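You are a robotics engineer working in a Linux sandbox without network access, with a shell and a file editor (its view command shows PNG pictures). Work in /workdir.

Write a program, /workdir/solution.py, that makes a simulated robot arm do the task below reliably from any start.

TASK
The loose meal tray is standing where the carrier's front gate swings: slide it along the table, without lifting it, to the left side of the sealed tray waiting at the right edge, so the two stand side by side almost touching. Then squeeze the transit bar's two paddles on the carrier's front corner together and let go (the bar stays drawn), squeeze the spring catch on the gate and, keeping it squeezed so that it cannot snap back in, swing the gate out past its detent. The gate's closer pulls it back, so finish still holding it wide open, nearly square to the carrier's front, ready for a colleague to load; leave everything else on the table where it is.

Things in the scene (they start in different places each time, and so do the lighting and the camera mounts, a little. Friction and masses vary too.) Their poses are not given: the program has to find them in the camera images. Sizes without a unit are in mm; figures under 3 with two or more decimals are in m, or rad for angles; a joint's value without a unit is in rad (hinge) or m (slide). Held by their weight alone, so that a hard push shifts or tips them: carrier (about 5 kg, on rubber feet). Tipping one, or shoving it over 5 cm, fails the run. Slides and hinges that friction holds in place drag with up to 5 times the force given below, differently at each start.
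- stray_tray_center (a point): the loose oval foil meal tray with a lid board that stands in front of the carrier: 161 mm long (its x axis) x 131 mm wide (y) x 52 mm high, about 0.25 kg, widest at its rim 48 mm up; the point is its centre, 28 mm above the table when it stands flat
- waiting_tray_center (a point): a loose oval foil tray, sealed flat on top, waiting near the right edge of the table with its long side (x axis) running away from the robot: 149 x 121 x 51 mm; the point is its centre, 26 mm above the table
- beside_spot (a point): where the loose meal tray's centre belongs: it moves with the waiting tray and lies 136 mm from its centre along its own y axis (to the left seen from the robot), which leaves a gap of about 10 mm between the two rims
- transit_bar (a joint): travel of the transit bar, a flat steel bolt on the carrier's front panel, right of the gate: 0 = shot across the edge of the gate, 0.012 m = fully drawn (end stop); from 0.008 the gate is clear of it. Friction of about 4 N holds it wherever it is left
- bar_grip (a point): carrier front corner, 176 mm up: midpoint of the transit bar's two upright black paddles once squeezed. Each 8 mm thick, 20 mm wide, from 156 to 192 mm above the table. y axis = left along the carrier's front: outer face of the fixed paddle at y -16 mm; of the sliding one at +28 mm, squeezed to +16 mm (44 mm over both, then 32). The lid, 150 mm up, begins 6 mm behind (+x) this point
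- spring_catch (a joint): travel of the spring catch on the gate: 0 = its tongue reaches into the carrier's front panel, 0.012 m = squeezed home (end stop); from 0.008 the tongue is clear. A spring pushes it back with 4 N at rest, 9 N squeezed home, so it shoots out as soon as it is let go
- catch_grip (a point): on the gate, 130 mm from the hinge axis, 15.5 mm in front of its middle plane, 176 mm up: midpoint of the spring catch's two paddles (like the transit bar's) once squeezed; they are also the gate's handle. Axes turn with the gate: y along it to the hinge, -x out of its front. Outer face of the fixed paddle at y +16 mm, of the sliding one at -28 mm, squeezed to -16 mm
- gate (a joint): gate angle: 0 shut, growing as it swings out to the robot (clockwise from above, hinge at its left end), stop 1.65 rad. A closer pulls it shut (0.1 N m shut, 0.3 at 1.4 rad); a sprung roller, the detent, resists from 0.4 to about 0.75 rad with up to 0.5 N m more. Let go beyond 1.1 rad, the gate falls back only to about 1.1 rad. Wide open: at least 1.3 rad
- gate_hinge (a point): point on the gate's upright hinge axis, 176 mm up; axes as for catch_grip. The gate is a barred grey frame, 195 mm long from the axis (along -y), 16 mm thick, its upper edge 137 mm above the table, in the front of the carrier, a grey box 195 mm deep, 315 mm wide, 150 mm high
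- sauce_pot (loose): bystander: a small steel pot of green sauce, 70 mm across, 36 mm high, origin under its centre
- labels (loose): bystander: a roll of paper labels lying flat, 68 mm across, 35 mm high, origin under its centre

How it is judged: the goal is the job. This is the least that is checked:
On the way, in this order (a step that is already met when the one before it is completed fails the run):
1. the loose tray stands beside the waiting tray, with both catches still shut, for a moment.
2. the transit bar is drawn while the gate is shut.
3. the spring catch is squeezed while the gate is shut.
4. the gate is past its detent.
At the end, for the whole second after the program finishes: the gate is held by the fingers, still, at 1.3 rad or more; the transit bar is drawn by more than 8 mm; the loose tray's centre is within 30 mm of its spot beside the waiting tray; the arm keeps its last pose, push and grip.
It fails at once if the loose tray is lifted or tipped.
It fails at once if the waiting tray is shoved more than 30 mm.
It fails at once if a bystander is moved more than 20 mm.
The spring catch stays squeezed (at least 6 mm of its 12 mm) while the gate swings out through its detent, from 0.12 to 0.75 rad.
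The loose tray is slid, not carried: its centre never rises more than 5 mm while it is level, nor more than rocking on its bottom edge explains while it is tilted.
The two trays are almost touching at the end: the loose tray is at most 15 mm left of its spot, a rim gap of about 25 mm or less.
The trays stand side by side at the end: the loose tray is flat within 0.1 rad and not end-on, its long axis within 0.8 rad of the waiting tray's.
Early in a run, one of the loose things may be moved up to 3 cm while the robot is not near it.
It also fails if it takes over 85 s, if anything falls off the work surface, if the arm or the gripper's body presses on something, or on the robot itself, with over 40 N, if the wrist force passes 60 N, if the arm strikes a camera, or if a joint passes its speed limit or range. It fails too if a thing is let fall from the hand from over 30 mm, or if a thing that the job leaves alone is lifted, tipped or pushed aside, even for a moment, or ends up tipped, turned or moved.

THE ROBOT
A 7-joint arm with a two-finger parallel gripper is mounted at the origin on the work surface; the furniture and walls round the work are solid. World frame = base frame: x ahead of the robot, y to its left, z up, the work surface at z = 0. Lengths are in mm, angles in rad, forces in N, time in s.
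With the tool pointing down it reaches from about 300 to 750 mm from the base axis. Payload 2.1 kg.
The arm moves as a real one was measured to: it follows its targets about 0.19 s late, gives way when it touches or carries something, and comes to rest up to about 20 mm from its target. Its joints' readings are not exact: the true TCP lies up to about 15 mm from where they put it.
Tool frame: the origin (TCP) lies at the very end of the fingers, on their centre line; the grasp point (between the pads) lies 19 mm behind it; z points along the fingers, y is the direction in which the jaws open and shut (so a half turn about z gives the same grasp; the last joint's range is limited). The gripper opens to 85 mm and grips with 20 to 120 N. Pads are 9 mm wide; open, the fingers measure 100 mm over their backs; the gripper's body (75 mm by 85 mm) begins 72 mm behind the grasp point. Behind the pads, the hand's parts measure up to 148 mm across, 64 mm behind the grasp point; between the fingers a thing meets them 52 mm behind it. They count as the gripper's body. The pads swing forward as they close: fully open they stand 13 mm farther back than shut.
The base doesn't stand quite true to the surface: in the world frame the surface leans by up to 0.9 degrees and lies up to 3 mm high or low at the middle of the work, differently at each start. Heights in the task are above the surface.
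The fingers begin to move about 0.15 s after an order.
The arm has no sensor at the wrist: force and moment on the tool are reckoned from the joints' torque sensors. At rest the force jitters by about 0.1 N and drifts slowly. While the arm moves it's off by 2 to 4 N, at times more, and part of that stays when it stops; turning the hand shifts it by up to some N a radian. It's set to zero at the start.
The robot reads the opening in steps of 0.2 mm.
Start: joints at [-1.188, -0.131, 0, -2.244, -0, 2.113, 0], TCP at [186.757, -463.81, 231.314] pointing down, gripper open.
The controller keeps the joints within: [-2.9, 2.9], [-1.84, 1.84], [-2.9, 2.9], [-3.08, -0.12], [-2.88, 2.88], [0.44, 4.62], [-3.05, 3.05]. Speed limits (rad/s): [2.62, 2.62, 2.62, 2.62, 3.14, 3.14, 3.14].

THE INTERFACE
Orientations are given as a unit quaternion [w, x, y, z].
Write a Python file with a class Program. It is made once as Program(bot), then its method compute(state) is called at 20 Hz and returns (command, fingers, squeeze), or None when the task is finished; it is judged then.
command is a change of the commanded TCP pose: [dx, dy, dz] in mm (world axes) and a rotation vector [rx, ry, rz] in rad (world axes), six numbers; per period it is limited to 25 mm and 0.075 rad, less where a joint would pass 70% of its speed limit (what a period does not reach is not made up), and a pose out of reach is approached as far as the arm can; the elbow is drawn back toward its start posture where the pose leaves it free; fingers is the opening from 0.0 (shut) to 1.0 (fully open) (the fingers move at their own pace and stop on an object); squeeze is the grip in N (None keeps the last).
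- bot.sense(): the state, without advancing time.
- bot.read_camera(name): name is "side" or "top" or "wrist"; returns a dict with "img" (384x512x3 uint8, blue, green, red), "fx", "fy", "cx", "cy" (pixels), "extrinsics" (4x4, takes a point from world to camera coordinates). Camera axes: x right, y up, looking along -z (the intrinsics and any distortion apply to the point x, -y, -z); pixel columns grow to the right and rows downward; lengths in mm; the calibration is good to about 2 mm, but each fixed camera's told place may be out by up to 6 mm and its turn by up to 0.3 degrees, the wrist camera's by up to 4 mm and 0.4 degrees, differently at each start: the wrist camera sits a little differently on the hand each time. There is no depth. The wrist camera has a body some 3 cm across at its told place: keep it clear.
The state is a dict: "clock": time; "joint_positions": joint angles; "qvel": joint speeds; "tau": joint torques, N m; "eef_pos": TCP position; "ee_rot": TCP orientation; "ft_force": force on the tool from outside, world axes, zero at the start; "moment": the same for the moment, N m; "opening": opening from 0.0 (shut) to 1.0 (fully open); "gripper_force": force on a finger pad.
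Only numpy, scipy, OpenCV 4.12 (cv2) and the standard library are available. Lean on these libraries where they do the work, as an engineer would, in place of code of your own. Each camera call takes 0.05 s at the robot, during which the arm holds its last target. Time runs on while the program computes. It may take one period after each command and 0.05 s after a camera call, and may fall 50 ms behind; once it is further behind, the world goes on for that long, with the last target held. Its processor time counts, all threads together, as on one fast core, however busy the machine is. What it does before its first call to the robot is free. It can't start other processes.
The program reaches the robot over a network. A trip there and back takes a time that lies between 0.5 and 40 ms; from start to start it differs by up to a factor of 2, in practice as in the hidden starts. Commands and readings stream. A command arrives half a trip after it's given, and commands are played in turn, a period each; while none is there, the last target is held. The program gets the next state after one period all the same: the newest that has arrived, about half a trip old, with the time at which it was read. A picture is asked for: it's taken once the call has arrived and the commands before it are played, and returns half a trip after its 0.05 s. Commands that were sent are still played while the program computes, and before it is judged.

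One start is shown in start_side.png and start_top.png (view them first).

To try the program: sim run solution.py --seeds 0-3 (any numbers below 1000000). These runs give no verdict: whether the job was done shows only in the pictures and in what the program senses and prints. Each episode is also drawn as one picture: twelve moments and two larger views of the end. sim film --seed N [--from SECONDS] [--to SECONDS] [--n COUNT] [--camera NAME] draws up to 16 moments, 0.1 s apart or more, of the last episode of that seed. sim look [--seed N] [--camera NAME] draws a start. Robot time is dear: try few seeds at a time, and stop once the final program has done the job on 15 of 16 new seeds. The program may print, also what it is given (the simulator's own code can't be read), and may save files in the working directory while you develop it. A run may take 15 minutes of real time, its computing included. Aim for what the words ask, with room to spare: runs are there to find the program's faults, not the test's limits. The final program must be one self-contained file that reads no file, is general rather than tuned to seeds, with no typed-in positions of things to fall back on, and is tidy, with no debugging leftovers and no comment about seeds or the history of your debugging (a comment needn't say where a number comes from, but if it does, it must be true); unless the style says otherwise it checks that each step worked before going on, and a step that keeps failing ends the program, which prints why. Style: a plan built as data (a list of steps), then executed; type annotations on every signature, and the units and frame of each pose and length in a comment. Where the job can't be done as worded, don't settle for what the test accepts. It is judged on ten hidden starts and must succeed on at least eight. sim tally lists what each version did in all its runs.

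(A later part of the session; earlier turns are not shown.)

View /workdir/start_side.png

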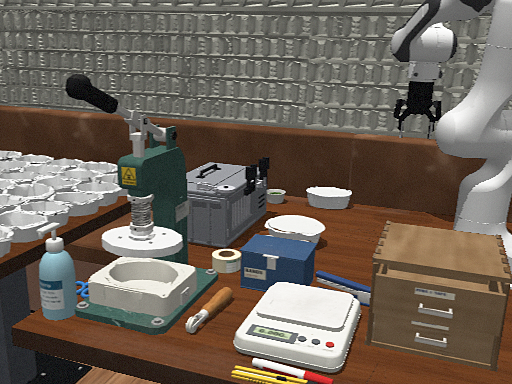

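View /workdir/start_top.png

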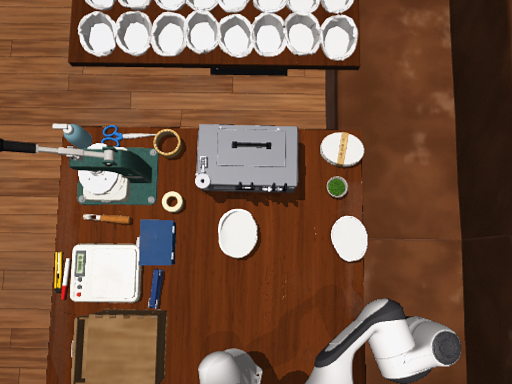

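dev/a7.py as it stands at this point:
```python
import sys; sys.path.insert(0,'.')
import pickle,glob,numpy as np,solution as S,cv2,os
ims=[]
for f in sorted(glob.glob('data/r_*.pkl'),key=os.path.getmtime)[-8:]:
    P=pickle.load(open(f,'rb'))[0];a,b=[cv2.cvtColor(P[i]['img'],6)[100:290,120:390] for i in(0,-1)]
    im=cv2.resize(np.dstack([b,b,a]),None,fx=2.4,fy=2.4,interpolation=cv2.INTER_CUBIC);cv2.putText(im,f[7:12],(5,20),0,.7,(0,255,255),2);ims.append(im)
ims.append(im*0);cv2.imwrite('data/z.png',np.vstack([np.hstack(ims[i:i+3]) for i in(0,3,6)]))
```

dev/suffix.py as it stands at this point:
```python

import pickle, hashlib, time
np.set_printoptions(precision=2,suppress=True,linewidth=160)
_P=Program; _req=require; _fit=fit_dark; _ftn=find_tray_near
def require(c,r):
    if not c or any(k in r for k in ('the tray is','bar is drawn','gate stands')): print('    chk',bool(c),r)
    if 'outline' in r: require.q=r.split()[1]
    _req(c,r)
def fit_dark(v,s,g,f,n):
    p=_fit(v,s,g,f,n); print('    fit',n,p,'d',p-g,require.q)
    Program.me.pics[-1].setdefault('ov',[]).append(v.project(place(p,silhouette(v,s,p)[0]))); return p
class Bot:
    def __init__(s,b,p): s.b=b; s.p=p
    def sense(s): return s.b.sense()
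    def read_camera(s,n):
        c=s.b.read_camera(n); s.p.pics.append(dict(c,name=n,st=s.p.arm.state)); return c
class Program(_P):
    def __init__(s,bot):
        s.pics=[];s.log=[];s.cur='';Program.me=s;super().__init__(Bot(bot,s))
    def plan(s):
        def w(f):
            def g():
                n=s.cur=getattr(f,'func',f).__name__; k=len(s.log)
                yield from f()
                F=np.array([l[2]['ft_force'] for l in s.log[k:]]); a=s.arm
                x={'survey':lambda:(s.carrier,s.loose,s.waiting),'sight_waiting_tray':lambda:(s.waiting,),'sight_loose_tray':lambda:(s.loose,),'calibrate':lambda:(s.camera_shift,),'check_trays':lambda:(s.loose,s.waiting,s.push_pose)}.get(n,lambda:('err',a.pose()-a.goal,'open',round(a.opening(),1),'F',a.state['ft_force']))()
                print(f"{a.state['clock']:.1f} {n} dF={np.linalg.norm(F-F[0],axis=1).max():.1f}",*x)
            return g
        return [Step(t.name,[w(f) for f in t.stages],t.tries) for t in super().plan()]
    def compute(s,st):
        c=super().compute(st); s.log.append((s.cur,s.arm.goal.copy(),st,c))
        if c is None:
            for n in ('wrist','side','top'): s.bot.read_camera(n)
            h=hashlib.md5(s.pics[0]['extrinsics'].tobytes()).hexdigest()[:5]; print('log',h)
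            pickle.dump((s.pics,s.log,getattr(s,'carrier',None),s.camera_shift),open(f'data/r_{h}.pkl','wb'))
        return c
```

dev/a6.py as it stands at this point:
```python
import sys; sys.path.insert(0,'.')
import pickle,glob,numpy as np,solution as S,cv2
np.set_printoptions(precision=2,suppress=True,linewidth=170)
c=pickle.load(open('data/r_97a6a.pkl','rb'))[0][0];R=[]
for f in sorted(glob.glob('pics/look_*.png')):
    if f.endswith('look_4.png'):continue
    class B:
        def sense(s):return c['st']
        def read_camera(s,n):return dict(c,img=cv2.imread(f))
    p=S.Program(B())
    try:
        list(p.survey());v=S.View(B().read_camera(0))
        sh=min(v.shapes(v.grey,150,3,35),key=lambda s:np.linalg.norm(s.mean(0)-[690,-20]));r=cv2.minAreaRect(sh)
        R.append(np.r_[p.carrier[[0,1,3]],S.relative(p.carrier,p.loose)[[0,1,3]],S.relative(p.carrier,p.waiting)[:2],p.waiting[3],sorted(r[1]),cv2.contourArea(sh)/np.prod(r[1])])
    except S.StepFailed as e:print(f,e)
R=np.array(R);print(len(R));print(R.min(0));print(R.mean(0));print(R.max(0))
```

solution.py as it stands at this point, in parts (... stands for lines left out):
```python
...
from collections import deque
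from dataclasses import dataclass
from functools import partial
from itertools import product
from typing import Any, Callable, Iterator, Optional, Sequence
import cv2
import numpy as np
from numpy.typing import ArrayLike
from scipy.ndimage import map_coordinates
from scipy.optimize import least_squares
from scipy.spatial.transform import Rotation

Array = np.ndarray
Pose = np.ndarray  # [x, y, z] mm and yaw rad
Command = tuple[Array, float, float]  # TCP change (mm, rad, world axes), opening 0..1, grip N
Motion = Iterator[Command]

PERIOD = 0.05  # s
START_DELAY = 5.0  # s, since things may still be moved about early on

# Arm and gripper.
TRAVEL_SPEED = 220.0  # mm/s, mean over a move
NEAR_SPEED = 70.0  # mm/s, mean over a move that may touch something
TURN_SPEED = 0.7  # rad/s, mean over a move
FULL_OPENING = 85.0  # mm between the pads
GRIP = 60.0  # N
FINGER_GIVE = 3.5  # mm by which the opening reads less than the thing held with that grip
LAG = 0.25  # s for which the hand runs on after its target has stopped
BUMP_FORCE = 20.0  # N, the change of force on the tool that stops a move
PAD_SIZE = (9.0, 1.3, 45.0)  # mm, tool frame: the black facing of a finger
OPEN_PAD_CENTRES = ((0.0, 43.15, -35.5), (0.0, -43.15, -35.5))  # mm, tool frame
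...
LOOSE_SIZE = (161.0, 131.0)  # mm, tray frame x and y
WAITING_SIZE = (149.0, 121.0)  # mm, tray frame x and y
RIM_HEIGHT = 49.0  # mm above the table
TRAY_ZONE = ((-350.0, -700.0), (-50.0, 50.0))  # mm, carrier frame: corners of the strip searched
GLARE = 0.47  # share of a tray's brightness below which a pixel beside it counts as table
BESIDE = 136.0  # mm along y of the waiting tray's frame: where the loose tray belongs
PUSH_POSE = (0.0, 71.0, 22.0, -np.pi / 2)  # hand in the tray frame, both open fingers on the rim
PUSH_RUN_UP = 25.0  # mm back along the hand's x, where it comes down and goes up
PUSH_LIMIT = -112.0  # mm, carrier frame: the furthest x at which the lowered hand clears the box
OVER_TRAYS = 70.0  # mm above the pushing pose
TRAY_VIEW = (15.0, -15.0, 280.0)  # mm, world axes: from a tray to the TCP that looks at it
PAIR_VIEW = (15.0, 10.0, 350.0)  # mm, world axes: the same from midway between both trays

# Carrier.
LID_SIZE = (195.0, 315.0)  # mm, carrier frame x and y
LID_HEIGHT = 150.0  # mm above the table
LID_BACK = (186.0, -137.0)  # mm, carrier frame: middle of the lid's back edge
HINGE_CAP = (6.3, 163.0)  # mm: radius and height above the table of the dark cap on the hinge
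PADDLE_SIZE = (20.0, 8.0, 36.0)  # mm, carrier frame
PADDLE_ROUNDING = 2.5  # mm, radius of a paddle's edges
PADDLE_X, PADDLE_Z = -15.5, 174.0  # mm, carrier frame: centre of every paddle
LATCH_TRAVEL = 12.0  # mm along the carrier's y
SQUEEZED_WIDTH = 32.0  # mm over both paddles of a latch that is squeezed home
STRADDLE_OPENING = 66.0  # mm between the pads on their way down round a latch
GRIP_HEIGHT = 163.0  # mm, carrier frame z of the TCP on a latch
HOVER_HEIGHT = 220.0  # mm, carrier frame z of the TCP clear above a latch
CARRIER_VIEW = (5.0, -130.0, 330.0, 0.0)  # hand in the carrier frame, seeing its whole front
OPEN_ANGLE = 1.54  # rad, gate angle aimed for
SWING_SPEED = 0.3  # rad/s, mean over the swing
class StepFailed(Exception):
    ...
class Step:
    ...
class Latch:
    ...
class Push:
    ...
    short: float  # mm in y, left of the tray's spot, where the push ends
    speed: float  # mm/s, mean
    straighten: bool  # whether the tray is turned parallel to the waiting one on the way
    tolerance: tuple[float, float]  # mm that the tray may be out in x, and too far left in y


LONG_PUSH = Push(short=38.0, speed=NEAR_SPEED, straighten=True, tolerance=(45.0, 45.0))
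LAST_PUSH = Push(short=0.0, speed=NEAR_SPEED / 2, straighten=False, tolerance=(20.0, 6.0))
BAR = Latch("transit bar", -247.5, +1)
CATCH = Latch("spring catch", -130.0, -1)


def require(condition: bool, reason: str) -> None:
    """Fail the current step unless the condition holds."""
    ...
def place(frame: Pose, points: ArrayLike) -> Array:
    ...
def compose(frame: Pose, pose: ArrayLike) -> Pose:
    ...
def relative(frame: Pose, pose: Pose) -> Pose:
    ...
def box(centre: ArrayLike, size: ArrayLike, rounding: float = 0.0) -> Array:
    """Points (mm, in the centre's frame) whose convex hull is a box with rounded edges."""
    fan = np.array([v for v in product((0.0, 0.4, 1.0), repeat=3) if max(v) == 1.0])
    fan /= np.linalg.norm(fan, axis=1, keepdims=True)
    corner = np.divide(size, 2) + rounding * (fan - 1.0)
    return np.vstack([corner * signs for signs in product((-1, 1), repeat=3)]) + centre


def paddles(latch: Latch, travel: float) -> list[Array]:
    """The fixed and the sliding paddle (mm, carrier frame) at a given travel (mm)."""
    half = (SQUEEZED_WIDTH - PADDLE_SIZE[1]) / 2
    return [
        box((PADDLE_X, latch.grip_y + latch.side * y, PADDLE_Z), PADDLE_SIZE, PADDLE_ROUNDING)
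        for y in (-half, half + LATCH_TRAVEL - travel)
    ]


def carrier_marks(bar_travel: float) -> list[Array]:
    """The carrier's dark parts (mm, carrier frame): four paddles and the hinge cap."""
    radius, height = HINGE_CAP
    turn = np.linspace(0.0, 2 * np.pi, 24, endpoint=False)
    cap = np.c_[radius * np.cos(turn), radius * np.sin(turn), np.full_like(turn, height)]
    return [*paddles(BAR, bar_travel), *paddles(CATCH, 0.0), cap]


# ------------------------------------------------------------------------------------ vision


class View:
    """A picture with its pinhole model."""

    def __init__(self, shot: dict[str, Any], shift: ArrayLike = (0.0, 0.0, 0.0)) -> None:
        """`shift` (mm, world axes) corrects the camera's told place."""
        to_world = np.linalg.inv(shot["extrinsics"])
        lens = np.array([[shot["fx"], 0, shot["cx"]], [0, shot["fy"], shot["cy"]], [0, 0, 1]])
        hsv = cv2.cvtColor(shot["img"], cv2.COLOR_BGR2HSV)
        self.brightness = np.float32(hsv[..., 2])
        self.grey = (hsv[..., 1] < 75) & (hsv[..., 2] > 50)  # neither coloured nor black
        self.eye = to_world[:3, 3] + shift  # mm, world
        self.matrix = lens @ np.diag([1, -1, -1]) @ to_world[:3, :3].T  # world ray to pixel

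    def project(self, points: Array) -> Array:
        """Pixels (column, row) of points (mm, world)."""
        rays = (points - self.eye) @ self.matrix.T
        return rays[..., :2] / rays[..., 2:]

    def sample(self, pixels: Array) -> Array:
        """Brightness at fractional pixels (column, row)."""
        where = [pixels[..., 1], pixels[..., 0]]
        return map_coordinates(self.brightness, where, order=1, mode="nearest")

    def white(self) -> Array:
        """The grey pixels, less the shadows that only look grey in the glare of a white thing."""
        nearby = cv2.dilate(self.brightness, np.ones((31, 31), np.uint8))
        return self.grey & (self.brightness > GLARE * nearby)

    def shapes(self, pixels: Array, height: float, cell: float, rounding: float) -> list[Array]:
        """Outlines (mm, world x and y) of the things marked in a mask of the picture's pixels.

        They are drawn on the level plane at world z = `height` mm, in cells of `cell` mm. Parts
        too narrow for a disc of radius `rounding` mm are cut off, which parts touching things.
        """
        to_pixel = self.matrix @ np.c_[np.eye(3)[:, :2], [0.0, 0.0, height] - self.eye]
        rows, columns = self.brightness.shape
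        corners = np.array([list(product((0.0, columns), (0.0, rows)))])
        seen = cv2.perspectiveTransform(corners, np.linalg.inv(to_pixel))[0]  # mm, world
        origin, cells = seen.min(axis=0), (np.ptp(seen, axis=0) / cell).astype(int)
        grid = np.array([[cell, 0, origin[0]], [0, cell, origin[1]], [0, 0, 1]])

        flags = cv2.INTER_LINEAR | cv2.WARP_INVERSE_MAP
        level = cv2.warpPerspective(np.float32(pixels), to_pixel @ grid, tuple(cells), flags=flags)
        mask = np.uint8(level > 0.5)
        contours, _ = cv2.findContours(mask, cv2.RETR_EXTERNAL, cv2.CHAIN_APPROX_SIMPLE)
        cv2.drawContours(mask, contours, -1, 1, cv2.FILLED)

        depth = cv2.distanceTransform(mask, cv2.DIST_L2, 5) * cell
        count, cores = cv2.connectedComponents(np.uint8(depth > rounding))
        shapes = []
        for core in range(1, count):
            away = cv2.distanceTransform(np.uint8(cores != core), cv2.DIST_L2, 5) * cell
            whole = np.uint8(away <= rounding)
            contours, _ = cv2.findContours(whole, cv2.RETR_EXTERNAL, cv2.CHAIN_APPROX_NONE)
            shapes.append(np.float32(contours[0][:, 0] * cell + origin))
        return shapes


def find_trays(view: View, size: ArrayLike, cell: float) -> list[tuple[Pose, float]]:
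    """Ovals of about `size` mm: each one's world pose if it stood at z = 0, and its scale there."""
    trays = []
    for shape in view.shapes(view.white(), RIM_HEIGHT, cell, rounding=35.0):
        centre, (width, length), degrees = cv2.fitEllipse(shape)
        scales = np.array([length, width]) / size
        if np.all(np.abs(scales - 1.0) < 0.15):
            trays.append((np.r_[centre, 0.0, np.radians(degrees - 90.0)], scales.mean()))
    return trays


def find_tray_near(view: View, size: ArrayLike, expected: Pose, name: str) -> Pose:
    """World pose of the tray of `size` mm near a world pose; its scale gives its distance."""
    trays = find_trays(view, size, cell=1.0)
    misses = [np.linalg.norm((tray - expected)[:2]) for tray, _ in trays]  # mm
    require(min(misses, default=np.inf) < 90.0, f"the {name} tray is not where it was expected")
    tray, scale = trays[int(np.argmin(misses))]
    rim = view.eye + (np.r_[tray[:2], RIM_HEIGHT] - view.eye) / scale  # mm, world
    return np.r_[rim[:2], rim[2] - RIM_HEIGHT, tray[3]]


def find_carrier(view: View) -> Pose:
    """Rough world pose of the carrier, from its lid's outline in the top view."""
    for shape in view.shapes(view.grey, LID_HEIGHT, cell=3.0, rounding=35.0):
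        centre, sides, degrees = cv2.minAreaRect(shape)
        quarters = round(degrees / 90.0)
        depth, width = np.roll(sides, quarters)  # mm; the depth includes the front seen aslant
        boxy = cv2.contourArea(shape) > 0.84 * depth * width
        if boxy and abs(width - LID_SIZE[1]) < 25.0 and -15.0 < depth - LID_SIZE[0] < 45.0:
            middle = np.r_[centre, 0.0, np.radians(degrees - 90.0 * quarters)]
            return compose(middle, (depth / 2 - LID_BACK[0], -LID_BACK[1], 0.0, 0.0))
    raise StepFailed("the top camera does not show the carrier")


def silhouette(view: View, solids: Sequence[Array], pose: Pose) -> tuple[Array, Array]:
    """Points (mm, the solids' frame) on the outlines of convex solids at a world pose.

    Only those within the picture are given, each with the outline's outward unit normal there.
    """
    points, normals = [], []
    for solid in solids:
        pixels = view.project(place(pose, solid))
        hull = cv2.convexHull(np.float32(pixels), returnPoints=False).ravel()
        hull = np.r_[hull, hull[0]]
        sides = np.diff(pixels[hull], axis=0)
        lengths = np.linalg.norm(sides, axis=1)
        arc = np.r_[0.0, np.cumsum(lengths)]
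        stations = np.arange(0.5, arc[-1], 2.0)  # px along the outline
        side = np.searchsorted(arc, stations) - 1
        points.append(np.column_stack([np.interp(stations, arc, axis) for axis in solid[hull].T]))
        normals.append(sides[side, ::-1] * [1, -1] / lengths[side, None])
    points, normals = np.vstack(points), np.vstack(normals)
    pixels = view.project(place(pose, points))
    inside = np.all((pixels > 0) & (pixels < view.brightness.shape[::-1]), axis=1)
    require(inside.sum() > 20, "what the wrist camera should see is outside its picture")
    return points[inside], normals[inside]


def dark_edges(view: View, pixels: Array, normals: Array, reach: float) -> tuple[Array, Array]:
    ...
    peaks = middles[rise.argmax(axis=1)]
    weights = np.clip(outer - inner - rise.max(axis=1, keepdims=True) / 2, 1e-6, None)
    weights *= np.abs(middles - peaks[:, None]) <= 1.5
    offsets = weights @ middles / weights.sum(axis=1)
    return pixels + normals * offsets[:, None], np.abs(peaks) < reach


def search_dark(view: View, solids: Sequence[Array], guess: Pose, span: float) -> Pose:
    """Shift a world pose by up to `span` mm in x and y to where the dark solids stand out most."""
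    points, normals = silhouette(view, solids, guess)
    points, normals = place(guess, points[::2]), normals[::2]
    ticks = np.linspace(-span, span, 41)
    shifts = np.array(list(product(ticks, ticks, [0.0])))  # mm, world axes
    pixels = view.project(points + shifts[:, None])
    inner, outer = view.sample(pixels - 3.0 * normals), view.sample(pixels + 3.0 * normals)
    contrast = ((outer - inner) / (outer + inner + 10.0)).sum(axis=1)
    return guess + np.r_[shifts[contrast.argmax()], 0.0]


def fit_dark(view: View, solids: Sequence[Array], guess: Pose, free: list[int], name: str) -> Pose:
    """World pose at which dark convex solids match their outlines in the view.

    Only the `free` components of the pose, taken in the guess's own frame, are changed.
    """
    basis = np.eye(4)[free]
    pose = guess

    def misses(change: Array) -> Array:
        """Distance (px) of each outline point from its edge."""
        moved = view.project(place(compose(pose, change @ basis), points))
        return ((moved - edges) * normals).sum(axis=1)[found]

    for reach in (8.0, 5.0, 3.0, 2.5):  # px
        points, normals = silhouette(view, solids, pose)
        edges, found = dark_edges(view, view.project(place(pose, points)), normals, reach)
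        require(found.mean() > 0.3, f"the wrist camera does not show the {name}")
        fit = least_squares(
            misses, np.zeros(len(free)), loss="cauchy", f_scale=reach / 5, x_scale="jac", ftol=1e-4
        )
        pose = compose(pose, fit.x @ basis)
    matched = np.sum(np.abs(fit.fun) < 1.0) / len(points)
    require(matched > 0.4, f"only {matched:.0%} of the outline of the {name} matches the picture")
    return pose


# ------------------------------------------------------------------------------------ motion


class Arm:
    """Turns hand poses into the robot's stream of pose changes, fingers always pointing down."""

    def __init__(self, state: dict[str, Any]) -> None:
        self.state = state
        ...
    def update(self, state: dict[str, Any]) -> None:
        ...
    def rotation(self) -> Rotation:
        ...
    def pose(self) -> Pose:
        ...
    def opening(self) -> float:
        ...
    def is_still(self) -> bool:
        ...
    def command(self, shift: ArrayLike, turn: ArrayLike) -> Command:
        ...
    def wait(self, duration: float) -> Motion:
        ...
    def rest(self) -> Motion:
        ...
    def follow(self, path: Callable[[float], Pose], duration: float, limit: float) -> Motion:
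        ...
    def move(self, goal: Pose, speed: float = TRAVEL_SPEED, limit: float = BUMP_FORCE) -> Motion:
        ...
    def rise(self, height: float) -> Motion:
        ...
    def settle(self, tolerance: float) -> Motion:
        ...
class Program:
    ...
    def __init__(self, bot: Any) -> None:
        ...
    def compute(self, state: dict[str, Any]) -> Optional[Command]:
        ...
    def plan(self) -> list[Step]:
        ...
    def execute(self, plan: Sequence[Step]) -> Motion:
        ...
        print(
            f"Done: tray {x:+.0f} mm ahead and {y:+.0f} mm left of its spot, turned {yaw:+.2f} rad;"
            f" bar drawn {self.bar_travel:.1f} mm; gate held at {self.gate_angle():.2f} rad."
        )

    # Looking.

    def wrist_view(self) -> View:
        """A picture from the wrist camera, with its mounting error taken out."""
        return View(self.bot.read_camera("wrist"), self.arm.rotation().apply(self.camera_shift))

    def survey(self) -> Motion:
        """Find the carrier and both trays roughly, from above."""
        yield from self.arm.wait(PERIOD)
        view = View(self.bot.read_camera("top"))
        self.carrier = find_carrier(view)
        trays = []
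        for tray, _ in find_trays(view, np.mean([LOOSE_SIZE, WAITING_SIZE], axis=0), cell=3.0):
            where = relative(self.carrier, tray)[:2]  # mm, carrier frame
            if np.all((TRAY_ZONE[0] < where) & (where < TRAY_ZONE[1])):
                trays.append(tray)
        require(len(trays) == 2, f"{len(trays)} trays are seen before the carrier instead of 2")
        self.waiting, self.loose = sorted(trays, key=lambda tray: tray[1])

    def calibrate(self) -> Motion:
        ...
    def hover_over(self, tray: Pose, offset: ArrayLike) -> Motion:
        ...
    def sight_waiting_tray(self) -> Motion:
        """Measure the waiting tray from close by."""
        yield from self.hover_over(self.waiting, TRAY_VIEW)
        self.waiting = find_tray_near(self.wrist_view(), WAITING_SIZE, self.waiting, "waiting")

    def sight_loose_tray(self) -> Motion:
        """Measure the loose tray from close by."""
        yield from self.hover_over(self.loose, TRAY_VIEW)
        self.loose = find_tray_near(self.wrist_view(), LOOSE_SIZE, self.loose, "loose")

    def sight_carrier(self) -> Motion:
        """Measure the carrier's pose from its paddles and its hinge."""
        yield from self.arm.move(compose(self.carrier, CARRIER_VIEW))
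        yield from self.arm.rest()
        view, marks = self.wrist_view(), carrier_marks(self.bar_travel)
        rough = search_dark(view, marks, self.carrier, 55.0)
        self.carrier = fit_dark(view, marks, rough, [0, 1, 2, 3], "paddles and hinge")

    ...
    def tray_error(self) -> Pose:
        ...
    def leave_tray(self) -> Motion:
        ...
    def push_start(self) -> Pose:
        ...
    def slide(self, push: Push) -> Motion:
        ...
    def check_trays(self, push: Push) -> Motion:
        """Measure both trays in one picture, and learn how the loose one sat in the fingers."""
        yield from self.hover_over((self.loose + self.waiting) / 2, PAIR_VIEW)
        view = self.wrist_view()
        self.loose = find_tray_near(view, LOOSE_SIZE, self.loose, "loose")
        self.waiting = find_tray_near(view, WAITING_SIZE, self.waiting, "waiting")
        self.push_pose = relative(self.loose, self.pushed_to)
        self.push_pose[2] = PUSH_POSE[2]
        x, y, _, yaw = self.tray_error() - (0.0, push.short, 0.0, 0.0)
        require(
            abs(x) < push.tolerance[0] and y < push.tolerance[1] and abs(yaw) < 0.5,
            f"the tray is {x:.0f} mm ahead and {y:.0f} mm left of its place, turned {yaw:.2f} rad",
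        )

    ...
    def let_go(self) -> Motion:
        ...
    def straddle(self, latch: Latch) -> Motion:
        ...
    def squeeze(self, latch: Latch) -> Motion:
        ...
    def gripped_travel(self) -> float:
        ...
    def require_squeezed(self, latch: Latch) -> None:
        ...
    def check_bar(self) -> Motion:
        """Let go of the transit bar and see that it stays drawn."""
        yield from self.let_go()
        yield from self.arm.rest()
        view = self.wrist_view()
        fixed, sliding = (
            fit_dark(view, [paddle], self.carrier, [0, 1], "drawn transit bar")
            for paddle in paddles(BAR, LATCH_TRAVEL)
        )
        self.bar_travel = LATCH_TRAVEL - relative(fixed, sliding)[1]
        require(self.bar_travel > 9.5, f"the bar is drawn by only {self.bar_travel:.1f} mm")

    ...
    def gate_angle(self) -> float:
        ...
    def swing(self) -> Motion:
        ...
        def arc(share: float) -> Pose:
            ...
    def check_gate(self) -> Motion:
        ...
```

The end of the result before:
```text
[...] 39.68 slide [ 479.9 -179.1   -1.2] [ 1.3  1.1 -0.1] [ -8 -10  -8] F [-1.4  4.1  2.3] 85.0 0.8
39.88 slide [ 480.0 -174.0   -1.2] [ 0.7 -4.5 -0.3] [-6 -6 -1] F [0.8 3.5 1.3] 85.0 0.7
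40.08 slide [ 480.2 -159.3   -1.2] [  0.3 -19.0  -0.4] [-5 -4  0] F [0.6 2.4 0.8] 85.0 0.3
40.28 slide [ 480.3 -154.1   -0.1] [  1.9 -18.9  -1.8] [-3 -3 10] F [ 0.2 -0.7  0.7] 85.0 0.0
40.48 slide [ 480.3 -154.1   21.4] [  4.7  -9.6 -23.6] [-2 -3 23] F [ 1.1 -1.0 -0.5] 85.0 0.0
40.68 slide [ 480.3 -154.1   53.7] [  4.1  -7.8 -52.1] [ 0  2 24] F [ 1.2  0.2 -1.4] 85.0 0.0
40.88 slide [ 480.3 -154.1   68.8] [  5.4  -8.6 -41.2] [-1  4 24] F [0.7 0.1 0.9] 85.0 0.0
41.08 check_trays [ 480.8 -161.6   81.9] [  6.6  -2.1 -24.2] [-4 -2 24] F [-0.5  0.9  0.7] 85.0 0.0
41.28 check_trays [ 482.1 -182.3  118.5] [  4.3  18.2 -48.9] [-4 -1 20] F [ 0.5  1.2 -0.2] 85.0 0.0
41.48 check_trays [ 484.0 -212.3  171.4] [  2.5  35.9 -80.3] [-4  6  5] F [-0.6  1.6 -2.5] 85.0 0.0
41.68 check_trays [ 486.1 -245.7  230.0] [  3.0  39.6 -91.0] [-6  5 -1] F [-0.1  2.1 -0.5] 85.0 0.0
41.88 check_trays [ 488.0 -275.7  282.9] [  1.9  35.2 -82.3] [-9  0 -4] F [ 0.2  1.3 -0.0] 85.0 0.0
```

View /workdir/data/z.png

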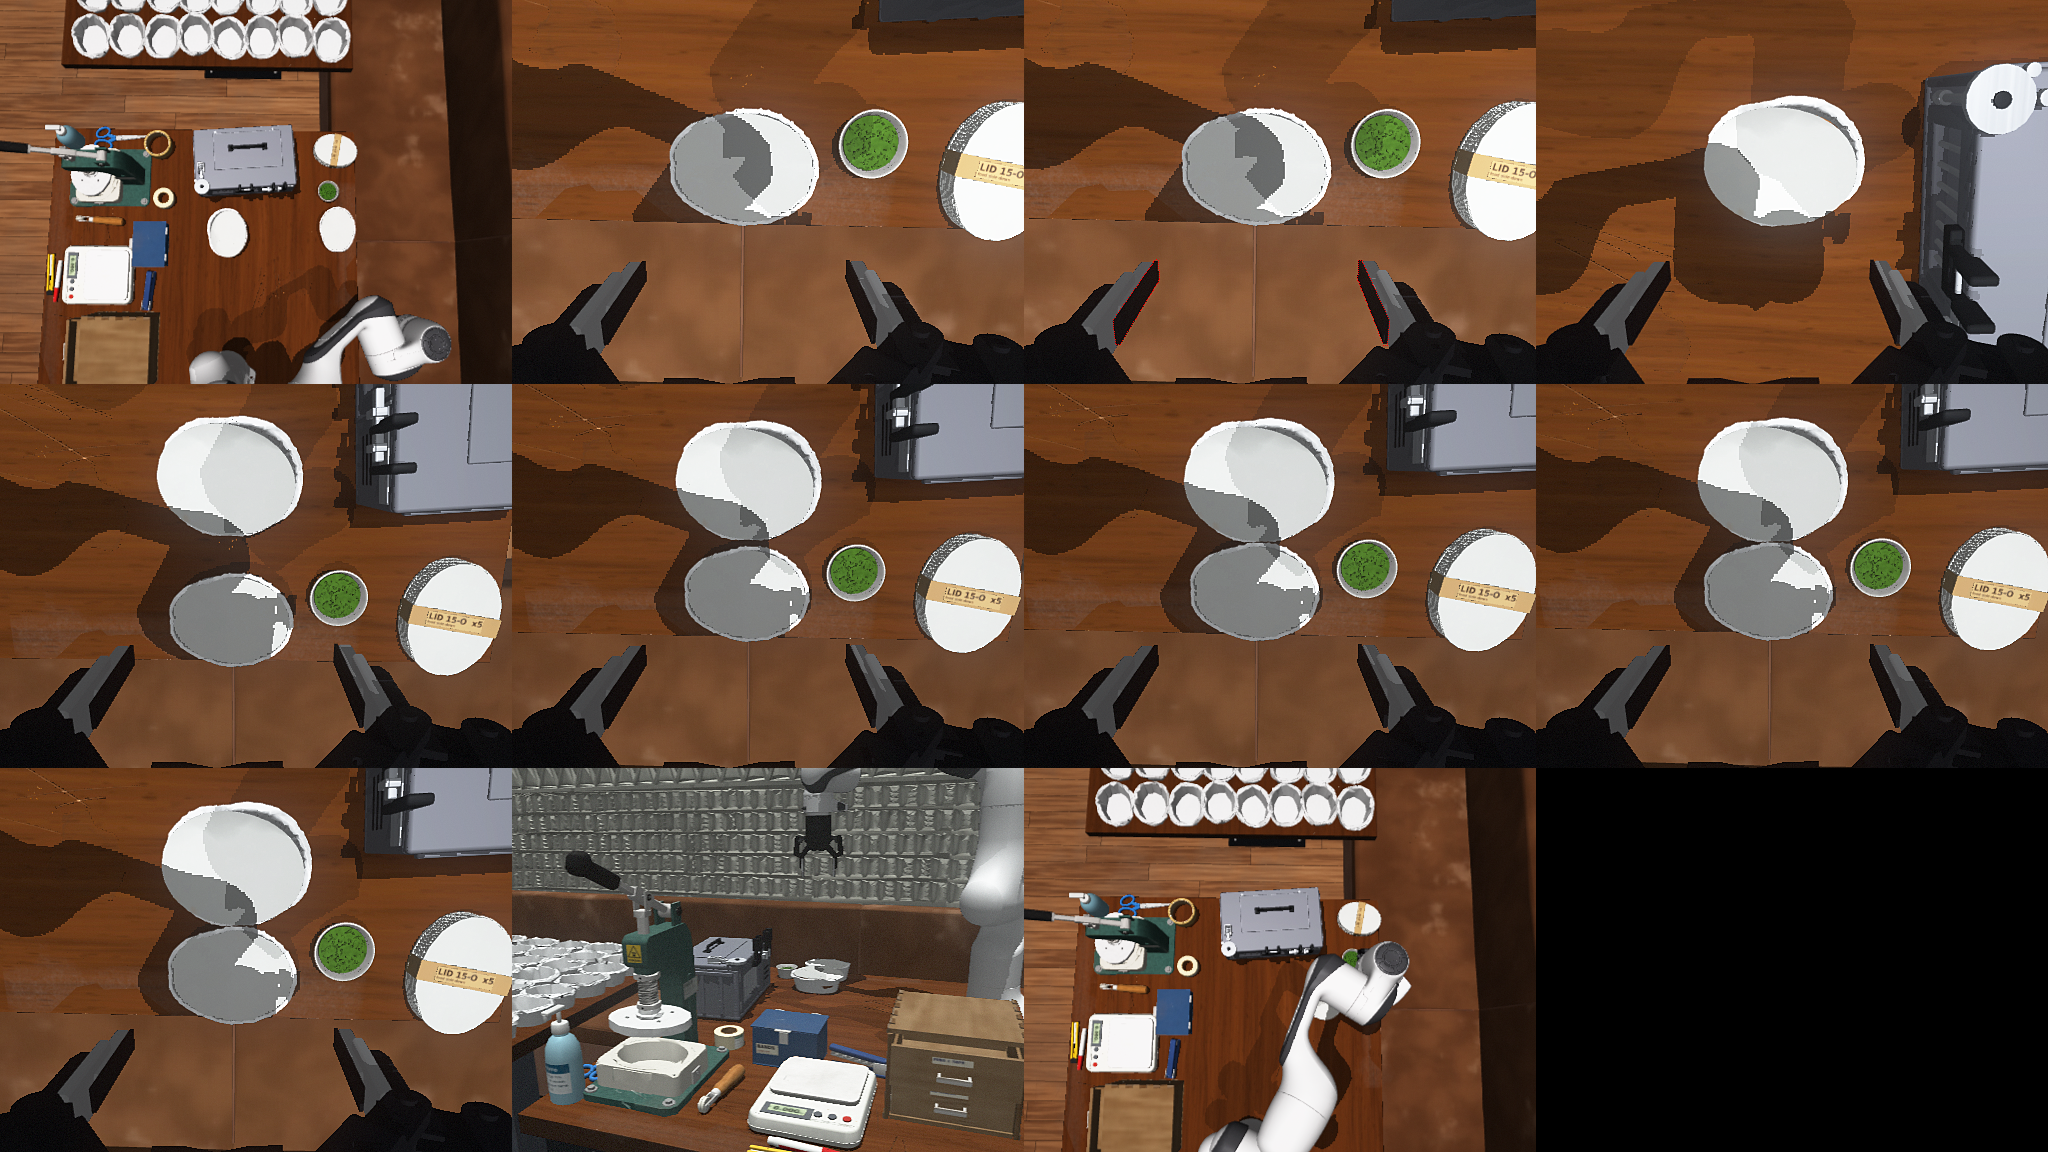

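```bash
cd /workdir; cp solution.py dev/old.py; python3 - <<'E'
s=open('solution.py').read()
def rep(a,b):
    global s
    assert s.count(a)==1,(a,s.count(a)); s=s.replace(a,b)
def between(a,b,new):
    global s
    i=s.index(a);j=s.index(b,i);s=s[:i]+new+s[j:]
between("GLARE =","BESIDE =","RIM_SLACK = 3.0  # px by which a crumpled foil rim may depart from an ellipse in the wrist view\n")
between("class View:","    def project(",'''def brightness(image: Array) -> Array:
    """A tone for each pixel in which black parts are the darkest."""
    return np.float32(cv2.cvtColor(image, cv2.COLOR_BGR2HSV)[..., 2])


def lack_of_blue(image: Array) -> Array:
    """A tone for each pixel in which a white tray, lit or shaded, is darker than the table."""
    return 100.0 * np.log(400.0 / (np.float32(image[..., 0]) + 40.0))


class View:
    """A picture with its pinhole model."""

    def __init__(
        self, shot: dict[str, Any], tone: Tone = brightness, shift: ArrayLike = (0.0, 0.0, 0.0)
    ) -> None:
        """`shift` (mm, world axes) corrects the camera's told place."""
        to_world = np.linalg.inv(shot["extrinsics"])
        lens = np.array([[shot["fx"], 0, shot["cx"]], [0, shot["fy"], shot["cy"]], [0, 0, 1]])
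        self.image = shot["img"]
        self.tone = tone(self.image)
        self.eye = to_world[:3, 3] + shift  # mm, world
        self.matrix = lens @ np.diag([1, -1, -1]) @ to_world[:3, :3].T  # world ray to pixel

''')
rep("Motion = Iterator[Command]\n","Motion = Iterator[Command]\nTone = Callable[[Array], Array]  # colour picture to one number per pixel\n")
rep('"""Brightness at fractional','"""The tone at fractional')
between("    def white(","\n        They are drawn",'''    def grey_shapes(self, height: float, cell: float = 3.0, rounding: float = 35.0) -> list[Array]:
        """Outlines (mm, world x and y) of the white and grey things on the brown table.
''')
between("        flags = cv2","        contours, _ = cv2.findContours(mask",'''        grey = cv2.inRange(cv2.cvtColor(self.image, cv2.COLOR_BGR2HSV), (0, 0, 50), (180, 75, 255))
        flags = cv2.INTER_LINEAR | cv2.WARP_INVERSE_MAP
        mask = np.uint8(cv2.warpPerspective(grey, to_pixel @ grid, tuple(cells), flags=flags) > 127)
''')
s=s.replace("self.brightness","self.tone").replace("view.brightness","view.tone")
between("def find_trays(","def find_carrier(",'''def find_trays(view: View, carrier: Pose) -> list[Pose]:
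    """Rough world poses, right to left, of the trays before a carrier (world) in the top view."""
    trays = []
    for shape in view.grey_shapes(RIM_HEIGHT):
        centre, (width, length), degrees = cv2.fitEllipse(shape)
        scales = (length, width) / np.mean([LOOSE_SIZE, WAITING_SIZE], axis=0)
        tray = np.r_[centre, 0.0, np.radians(degrees - 90.0)]
        where = relative(carrier, tray)[:2]  # mm, carrier frame
        if np.all((abs(scales - 1.0) < 0.2) & (TRAY_ZONE[0] < where) & (where < TRAY_ZONE[1])):
            trays.append(tray)
    return sorted(trays, key=lambda tray: tray[1])


''')
between("        trays = []\n        for tray, _","        require(len(trays) == 2","        trays = find_trays(view, self.carrier)\n")
rep("self.loose = sorted(trays, key=lambda tray: tray[1])","self.loose = trays")
rep('''def paddles(''','''def oval(size: ArrayLike, height: float) -> Array:
    """Points round a level ellipse of `size` mm in x and y, `height` mm above a frame's origin."""
    turn = np.linspace(0.0, 2 * np.pi, 48, endpoint=False)
    return np.c_[np.cos(turn) / 2, np.sin(turn) / 2, np.ones_like(turn)] * np.r_[size, height]


def paddles(''')
between("    radius, height = HINGE_CAP","\n\n# ----","    return [*paddles(BAR, bar_travel), *paddles(CATCH, 0.0), oval(CAP_SIZE, CAP_HEIGHT)]\n")
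between("HINGE_CAP =","PADDLE_SIZE =","CAP_SIZE, CAP_HEIGHT = (12.6, 12.6), 163.0  # mm, carrier frame: the dark cap on the hinge\n")
rep('''def fit_dark(view: View, solids: Sequence[Array], guess: Pose, free: list[int], name: str) -> Pose:''','''def fit_dark(
    view: View, solids: Sequence[Array], guess: Pose, free: list[int], name: str, slack: float = 1.0
) -> Pose:''')
rep("match their outlines in the view.","match their outlines in the view to `slack` px.")
rep("for reach in (8.0, 5.0, 3.0, 2.5):  # px","for reach in np.array([5.5, 2.5, 0.5, 0.0]) + 2.5 * slack:  # px")
rep('''        fit = least_squares(
            misses, np.zeros(len(free)), loss="cauchy", f_scale=reach / 5, x_scale="jac", ftol=1e-4
''','''        spread = max(reach / 5, slack)  # px, beyond which a point counts for less and less
        fit = least_squares(
            misses, np.zeros(len(free)), loss="cauchy", f_scale=spread, x_scale="jac", ftol=1e-4
''')
rep("np.abs(fit.fun) < 1.0","np.abs(fit.fun) < slack")
rep('''matches the picture")
    return pose
''','''matches the picture")
    return pose


def fit_tray(view: View, size: ArrayLike, expected: Pose, name: str) -> Pose:
    """World pose of the tray whose rim, of `size` mm, lies near an expected world pose."""
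    rim = [oval(size, RIM_HEIGHT)]
    rough = search_dark(view, rim, expected, 65.0)
    tray = fit_dark(view, rim, rough, [0, 1, 2, 3], f"{name} tray", RIM_SLACK)
    require(abs(tray[2]) < 25.0, f"the {name} tray does not seem to stand on the table")
    return tray
''')
rep("def wrist_view(self) -> View:","def wrist_view(self, tone: Tone = brightness) -> View:")
rep('''        return View(self.bot.read_camera("wrist"), self.arm.rotation().apply(self.camera_shift))''','''        shift = self.arm.rotation().apply(self.camera_shift)  # mm, world axes
        return View(self.bot.read_camera("wrist"), tone, shift)''')
s=s.replace("find_tray_near(self.wrist_view(),","fit_tray(self.wrist_view(lack_of_blue),")
rep("view = self.wrist_view()\n        self.loose","view = self.wrist_view(lack_of_blue)\n        self.loose")
s=s.replace("find_tray_near","fit_tray")
rep("tolerance=(20.0, 6.0)","tolerance=(20.0, 7.0)")
open('solution.py','w').write(s)
E
sed -i 's/; _ftn=find_tray_near//; s/def fit_dark(v,s,g,f,n):/def fit_dark(v,s,g,f,n,*a):/; s/_fit(v,s,g,f,n)/_fit(v,s,g,f,n,*a)/' dev/suffix.py; sed -i 's/v.shapes(v.grey,/v.grey_shapes(/' dev/a6.py
cat > dev/a8.py <<'E'
import sys; sys.path.insert(0,'.')
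import pickle,numpy as np,glob,solution as S,cv2
from scipy.spatial.transform import Rotation as R
np.set_printoptions(precision=2,suppress=True,linewidth=220)
rng=np.random.default_rng(0);Q={};r0=S.require
def req(c,r):
    if 'outline' in r:Q.setdefault(r.split('of the ')[2],[]).append(int(r.split()[1][:-1]))
    r0(c,r)
S.require=req
def aug(c):
    return dict(c,img=np.clip(c['img']*rng.uniform(.65,1.25)*rng.uniform(.93,1.07,3)+rng.normal(0,2,c['img'].shape),0,255).astype('u1'))
for f in sorted(glob.glob('data/r_*.pkl')):
  P,L,car,sh=pickle.load(open(f,'rb'));sp=[]
  def T(i,size,y):
    p=S.fit_tray(S.View(P[i],S.lack_of_blue),size,np.array([455,y,0,0.]),'')
    for k in range(4): sp.append(abs(S.fit_tray(S.View(aug(P[i]),S.lack_of_blue),size,p+rng.uniform(-1,1,4)*[50,50,15,.3],'')-p))
    return p
  o=[T(i,S.WAITING_SIZE,-385) for i in(1,4,5)];l=T(5,S.LOOSE_SIZE,-245);l0=T(3,S.LOOSE_SIZE,-10)
  print(f[7:12],*o,'rel',S.relative(o[2],l)-[0,136,0,0],l0,'spread',np.max(sp,0))
  if '1d1af' in f or '73e31' in f: print('    ',S.relative(T(6,S.WAITING_SIZE,-385),T(6,S.LOOSE_SIZE,-245))-[0,136,0,0]);continue
  sp=[]
  for i,t,span,fr,d in((6,0,55,[0,1,2,3],[45,45,12,.06]),(7,0,15,[0,1,2],[8,8,6,.005]),(9,11.4,15,[0,1,2],[8,8,6,.005])):
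    m=S.carrier_marks(t);r=[]
    for k in range(6):
      v=S.View(aug(P[i]))
      try:r.append(S.fit_dark(v,m,S.search_dark(v,m,car+rng.uniform(-1,1,4)*d,span),fr,f'c{i}'))
      except S.StepFailed as e:print('FAIL',i,e)
    sp.append(np.ptp(r,axis=0))
  print('      carrier spread',*sp)
print({k:(min(v),np.median(v)) for k,v in Q.items()})
E
python3 dev/a8.py; python3 dev/a6.py; awk 'length>100' solution.py
```

```text
1d1af [ 470.48 -376.93    1.31   -0.02] [ 470.55 -377.61    3.26   -0.03] [ 470.51 -378.05    2.46   -0.03] rel [ 0.48 -3.97  3.22  0.01] [463.79  -5.71   7.63   0.13] spread [0.07 0.1  0.29 0.  ]
     [  2.61 -10.17   3.14   0.06]
1ed7c [ 439.95 -382.66    5.02   -0.01] [ 439.86 -383.03    8.04   -0.02] [ 439.97 -383.4     7.2    -0.01] rel [ 0.83 -1.13  0.95 -0.07] [483.35 -31.34   9.27  -0.08] spread [0.02 0.07 0.13 0.  ]
      carrier spread [0.02 0.03 0.04 0.  ] [1.46 0.14 0.15 0.01] [2.22 0.04 0.18 0.01]
334a3 [ 461.36 -393.08    9.02    0.15] [ 461.08 -394.08   12.21    0.14] [ 461.12 -394.43   11.44    0.15] rel [0.32 1.19 1.88 0.13] [453.78 -21.91  14.78  -0.1 ] spread [0.03 0.16 0.39 0.  ]
      carrier spread [0.02 0.01 0.08 0.  ] [1.23 0.08 0.07 0.01] [1.1  0.08 0.09 0.  ]
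56fa2 [ 472.27 -365.58    4.88    0.13] [ 472.53 -366.06    7.26    0.12] [ 472.37 -366.46    6.32    0.12] rel [0.33 1.75 2.58 0.18] [451.3   17.53  10.99  -0.37] spread [0.02 0.09 0.36 0.  ]
      carrier spread [0.01 0.01 0.02 0.  ] [1.32 0.14 0.1  0.01] [1.86 0.31 0.65 0.01]
610a6 [ 439.67 -381.32    6.21   -0.05] [ 439.82 -381.74    8.16   -0.05] [ 439.84 -382.09    7.69   -0.05] rel [ 2.33 -0.83  1.14 -0.06] [453.2   35.13   7.24   0.38] spread [0.02 0.1  0.27 0.  ]
      carrier spread [0.01 0.02 0.03 0.  ] [1.   0.02 0.09 0.01] [0.91 0.1  0.54 0.  ]
612cd [ 448.82 -369.65    2.99    0.02] [ 448.74 -369.9     5.61    0.02] [ 448.74 -370.29    5.31    0.02] rel [-0.54 -1.09  1.89 -0.08] [454.04 -60.04   9.11   0.32] spread [0.01 0.1  0.22 0.  ]
      carrier spread [0.02 0.02 0.05 0.  ] [1.23 0.14 0.05 0.01] [1.99 0.38 0.34 0.01]
73e31 [ 452.88 -379.92    4.74   -0.06] [ 452.58 -380.14    7.24   -0.06] [ 452.77 -380.59    6.73   -0.06] rel [-5.28  1.22  0.2  -0.07] [461.1  -20.95   6.98   0.21] spread [0.02 0.04 0.19 0.  ]
     [-8.08 -1.02  0.66 -0.04]
88a3a [ 453.4  -395.98    6.63    0.07] [ 452.66 -398.16    8.07    0.07] [ 452.65 -398.65    7.33    0.07] rel [-1.48 -5.73  0.87  0.07] [440.73 -49.73  11.43  -0.03] spread [0.01 0.14 0.34 0.  ]
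      carrier spread [0.01 0.01 0.03 0.  ] [0.64 0.05 0.05 0.  ] [0.73 0.04 0.06 0.  ]
97a6a [ 447.71 -379.25   -1.06   -0.04] [ 447.78 -379.6     0.81   -0.05] [ 447.51 -379.97    0.58   -0.05] rel [-1.1   0.1   2.86  0.11] [462.32  -6.46   6.98  -0.33] spread [0.01 0.14 0.29 0.  ]
FAIL 6 only 32% of the outline of the c6 matches the picture
      carrier spread [0.06 0.15 0.56 0.  ] [0.75 0.09 0.12 0.  ] [1.82 0.26 0.35 0.01]
b5d2a [ 472.73 -380.59    0.91    0.05] [ 473.23 -380.6     3.78    0.04] [ 473.19 -381.      3.32    0.04] rel [-2.16  1.34 -0.83  0.18] [457.57  -8.98   4.15  -0.29] spread [0.03 0.1  0.29 0.  ]
      carrier spread [0.03 0.03 0.1  0.  ] [1.08 0.14 0.06 0.01] [1.8  0.36 0.43 0.01]
{' tray matches the picture': (92, np.float64(96.0)), 'c6 matches the picture': (32, np.float64(84.0)), 'c7 matches the picture': (55, np.float64(69.0)), 'c9 matches the picture': (51, np.float64(63.0))}
        self.waiting = fit_tray(self.wrist_view(lack_of_blue), WAITING_SIZE, self.waiting, "waiting")
Traceback (most recent call last):
  File "/workdir/dev/a6.py", line 12, in <module>
    list(p.survey());v=S.View(B().read_camera(0))
    ~~~~^^^^^^^^^^^^
  File "/workdir/solution.py", line 528, in survey
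    self.carrier = find_carrier(view)
                   ~~~~~~~~~~~~^^^^^^
  File "/workdir/solution.py", line 254, in find_carrier
    for shape in view.shapes(view.grey, LID_HEIGHT, cell=3.0, rounding=35.0):
                 ^^^^^^^^^^^
AttributeError: 'View' object has no attribute 'shapes'
```

```bash
cd /workdir; python3 - <<'E'
s=open('solution.py').read()
def rep(a,b):
    global s
    assert s.count(a)==1,(a,s.count(a)); s=s.replace(a,b)
def between(a,b,new):
    global s
    i=s.index(a);j=s.index(b,i);s=s[:i]+new+s[j:]
rep("view.shapes(view.grey, LID_HEIGHT, cell=3.0, rounding=35.0)","view.grey_shapes(LID_HEIGHT)")
rep("RIM_SLACK =","RIM_FULLNESS = 1.012  # size of the ellipse that best fits a rim, over the rim's own size\nRIM_SLACK =")
rep("[oval(size, RIM_HEIGHT)]","[oval(np.multiply(size, RIM_FULLNESS), RIM_HEIGHT)]")
for n in('waiting','loose'): rep(f"        self.{n} = fit_tray(self.wrist_view(lack_of_blue),",f"        view = self.wrist_view(lack_of_blue)\n        self.{n} = fit_tray(view,")
between("def search_dark(","def fit_dark(",'''def search_dark(
    view: View, solids: Sequence[Array], guess: Pose, span: float, turns: Sequence[float] = (0.0,)
) -> Pose:
    """World pose at which dark convex solids stand out most from their surroundings.

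    It is sought within `span` mm of the guess in x and y, turned by each of `turns` (rad).
    """
    ticks = np.linspace(-span, span, 41)
    shifts = np.array(list(product(ticks, ticks, [0.0])))  # mm, world axes
    candidates = []
    for turn in turns:
        pose = guess + (0.0, 0.0, 0.0, turn)
        points, normals = (part[::2] for part in silhouette(view, solids, pose))
        pixels = view.project(place(pose, points) + shifts[:, None])
        inner, outer = view.sample(pixels - 3.0 * normals), view.sample(pixels + 3.0 * normals)
        contrast = ((outer - inner) / (outer + inner + 10.0)).mean(axis=1)
        candidates.append((contrast.max(), pose + np.r_[shifts[contrast.argmax()], 0.0]))
    return max(candidates, key=lambda candidate: candidate[0])[1]


''')
rep("self.carrier, 55.0)","self.carrier, 55.0, turns=(-0.04, 0.0, 0.04))")
open('solution.py','w').write(s)
E
python3 dev/a8.py | grep -v "carrier spread"; python3 dev/a6.py; awk 'length>100' solution.py;  sim run solution.py --seeds 1003;  sim run solution.py --seeds 14
```

```text
1d1af [ 470.25 -377.92   -3.47   -0.02] [ 470.19 -379.69   -2.24   -0.03] [ 470.16 -379.87   -3.05   -0.03] rel [ 0.49 -2.38  3.26  0.01] [463.59  -6.57   2.88   0.13] spread [0.07 0.1  0.29 0.  ]
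     [ 2.63 -8.64  3.1   0.06]
1ed7c [ 439.74 -383.55    0.29   -0.01] [ 439.63 -385.15    2.48   -0.02] [ 439.62 -385.21    1.71   -0.01] rel [ 0.84  0.49  0.96 -0.07] [483.38 -32.07   4.55  -0.08] spread [0.02 0.07 0.13 0.  ]
334a3 [ 461.13 -393.94    4.34    0.15] [ 460.96 -396.16    6.63    0.14] [ 460.92 -396.21    5.95    0.15] rel [0.33 2.83 1.9  0.13] [453.4  -22.78  10.12  -0.1 ] spread [0.03 0.16 0.39 0.  ]
56fa2 [ 472.06 -366.5     0.14    0.13] [ 472.45 -368.13    1.69    0.12] [ 472.16 -368.26    0.81    0.12] rel [0.33 3.41 2.61 0.18] [451.12  16.74   6.28  -0.37] spread [0.02 0.1  0.37 0.  ]
610a6 [ 439.4  -382.24    1.49   -0.05] [ 439.44 -383.81    2.65   -0.05] [ 439.49 -383.9     2.18   -0.05] rel [ 2.35  0.79  1.16 -0.06] [452.84  34.59   2.49   0.38] spread [0.02 0.11 0.27 0.  ]
612cd [ 448.57 -370.63   -1.76    0.02] [ 448.43 -371.96    0.11    0.02] [ 448.41 -372.11   -0.21    0.02] rel [-0.54  0.53  1.91 -0.08] [453.82 -60.92   4.38   0.32] spread [0.01 0.1  0.22 0.  ]
73e31 [ 452.68 -380.91    0.     -0.06] [ 452.17 -382.22    1.73   -0.06] [ 452.43 -382.47    1.2    -0.06] rel [-5.34  2.87  0.2  -0.07] [460.96 -21.82   2.22   0.21] spread [0.02 0.04 0.19 0.  ]
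     [-8.18  0.6   0.66 -0.04]
88a3a [ 453.39 -397.19    2.51    0.07] [ 452.58 -400.06    2.7     0.07] [ 452.53 -400.32    1.93    0.07] rel [-1.5  -4.17  0.88  0.07] [440.64 -51.03   7.33  -0.03] spread [0.01 0.14 0.35 0.  ]
97a6a [ 447.46 -380.22   -5.86   -0.04] [ 447.49 -381.62   -4.65   -0.05] [ 447.14 -381.8    -4.87   -0.05] rel [-1.12  1.73  2.9   0.11] [462.11  -7.3    2.23  -0.33] spread [0.01 0.14 0.29 0.  ]
FAIL 6 only 32% of the outline of the c6 matches the picture
b5d2a [ 472.67 -381.54   -3.87    0.05] [ 472.99 -382.64   -1.74    0.04] [ 472.91 -382.83   -2.18    0.04] rel [-2.19  2.99 -0.84  0.18] [457.62 -10.03  -0.64  -0.29] spread [0.03 0.1  0.29 0.  ]
{' tray matches the picture': (92, np.float64(96.0)), 'c6 matches the picture': (32, np.float64(84.0)), 'c7 matches the picture': (55, np.float64(69.0)), 'c9 matches the picture': (51, np.float64(63.0))}
55
[ 574.17   56.07   -0.12 -187.1  -198.59   -0.34 -222.53 -517.52   -0.07  194.38  317.26    0.88]
[ 605.39  108.52   -0.   -161.87 -115.12    0.01 -166.17 -465.87    0.05  214.24  323.16    0.93]
[ 646.15  164.51    0.12 -140.77  -35.15    0.48 -110.43 -408.86    0.18  222.69  329.88    0.97]
seed 1003: ran (60.94 s)
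  peaks (forces smoothed over 0.04 s; joint_speed as a share of its limit): {'wrist_N': 11.48, 'joint_speed': 0.32}
  printed:
    Done: tray +1 mm ahead and -1 mm left of its spot, turned +0.03 rad; bar drawn 11.4 mm; gate held at 1.52 rad.
seed 1003 drawn, picture: /workdir/pics/film_18_1003.png
1 run
seed 14: ran (59.75 s)
  peaks (forces smoothed over 0.04 s; joint_speed as a share of its limit): {'wrist_N': 12.76, 'joint_speed': 0.33}
  printed:
    Done: tray +1 mm ahead and -1 mm left of its spot, turned -0.03 rad; bar drawn 11.1 mm; gate held at 1.50 rad.
seed 14 drawn, picture: /workdir/pics/film_19_14.png
1 run
```

```bash
cd /workdir; cat > dev/a9.py <<'E'
import sys; sys.path.insert(0,'.')
import pickle,numpy as np,glob,solution as S
np.set_printoptions(precision=2,suppress=True,linewidth=220)
rng=np.random.default_rng(1);n=b=0
for f in sorted(glob.glob('data/r_*.pkl')):
  if '1d1af' in f or '73e31' in f: continue
  P,L,car,sh=pickle.load(open(f,'rb'));m=S.carrier_marks(0);v=S.View(P[6]);t=S.fit_dark(v,m,S.search_dark(v,m,car,15),[0,1,2,3],'')
  for k in range(25):
    d=rng.uniform(-1,1,4)*[45,45,18,.06];r=S.search_dark(v,m,t+d,55,(-.04,0,.04));n+=1
    try:
        p=S.fit_dark(v,m,r,[0,1,2,3],'')
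        if abs(p-t).max()>2: print(f,'WRONG',d,r-t,p-t);b+=1
    except S.StepFailed as e: print(f,d,r-t,e);b+=1
print(b,n)
E
python3 dev/a9.py
```

```text
data/r_56fa2.pkl WRONG [-34.37 -12.58 -14.63   0.01] [ -1.37   1.17 -14.63   0.01] [  1.85  -1.03 -13.59  -0.  ]
data/r_612cd.pkl WRONG [ -8.9  -13.41  17.07  -0.04] [-3.4   8.59 17.07  0.  ] [-0.55  1.21  2.5   0.  ]
2 200
```

```bash
cd /workdir; python3 - <<'E'
s=open('solution.py').read()
a='''        yield from self.arm.move(compose(self.carrier, CARRIER_VIEW))
'''
assert s.count(a)==1
s=s.replace(a,"        self.carrier[2] = self.loose[2]  # mm, world z of the table they both stand on\n"+a)
open('solution.py','w').write(s)
E
sed -i 's/45,45,18/45,45,9/' dev/a9.py; python3 dev/a9.py; md5sum solution.py; sim run solution.py --seeds 2000-2003 | tee data/final.txt
```

```text
0 200
6c1ec9a11bb23fd19039df48ea5f2baa  solution.py
seed 2000: ran (60.48 s)
  peaks (forces smoothed over 0.04 s; joint_speed as a share of its limit): {'wrist_N': 11.07, 'joint_speed': 0.33}
  printed:
    Done: tray +1 mm ahead and +1 mm left of its spot, turned +0.12 rad; bar drawn 11.2 mm; gate held at 1.50 rad.
seed 2001: ran (59.82 s)
  peaks (forces smoothed over 0.04 s; joint_speed as a share of its limit): {'wrist_N': 12.17, 'joint_speed': 0.33}
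  printed:
    Done: tray +3 mm ahead and +1 mm left of its spot, turned -0.02 rad; bar drawn 11.1 mm; gate held at 1.49 rad.
seed 2002: ran (59.93 s)
  peaks (forces smoothed over 0.04 s; joint_speed as a share of its limit): {'wrist_N': 10.33, 'joint_speed': 0.33}
  printed:
    Done: tray -0 mm ahead and -1 mm left of its spot, turned +0.14 rad; bar drawn 11.4 mm; gate held at 1.50 rad.
seed 2003: ran (58.81 s)
  peaks (forces smoothed over 0.04 s; joint_speed as a share of its limit): {'wrist_N': 12.48, 'joint_speed': 0.34}
  printed:
    Done: tray -1 mm ahead and +3 mm left of its spot, turned +0.11 rad; bar drawn 11.2 mm; gate held at 1.51 rad.
seed 2000 drawn, picture: /workdir/pics/film_23_2000.png
seed 2001 drawn, picture: /workdir/pics/film_23_2001.png
seed 2002 drawn, picture: /workdir/pics/film_23_2002.png
seed 2003 drawn, picture: /workdir/pics/film_23_2003.png
4 run
```

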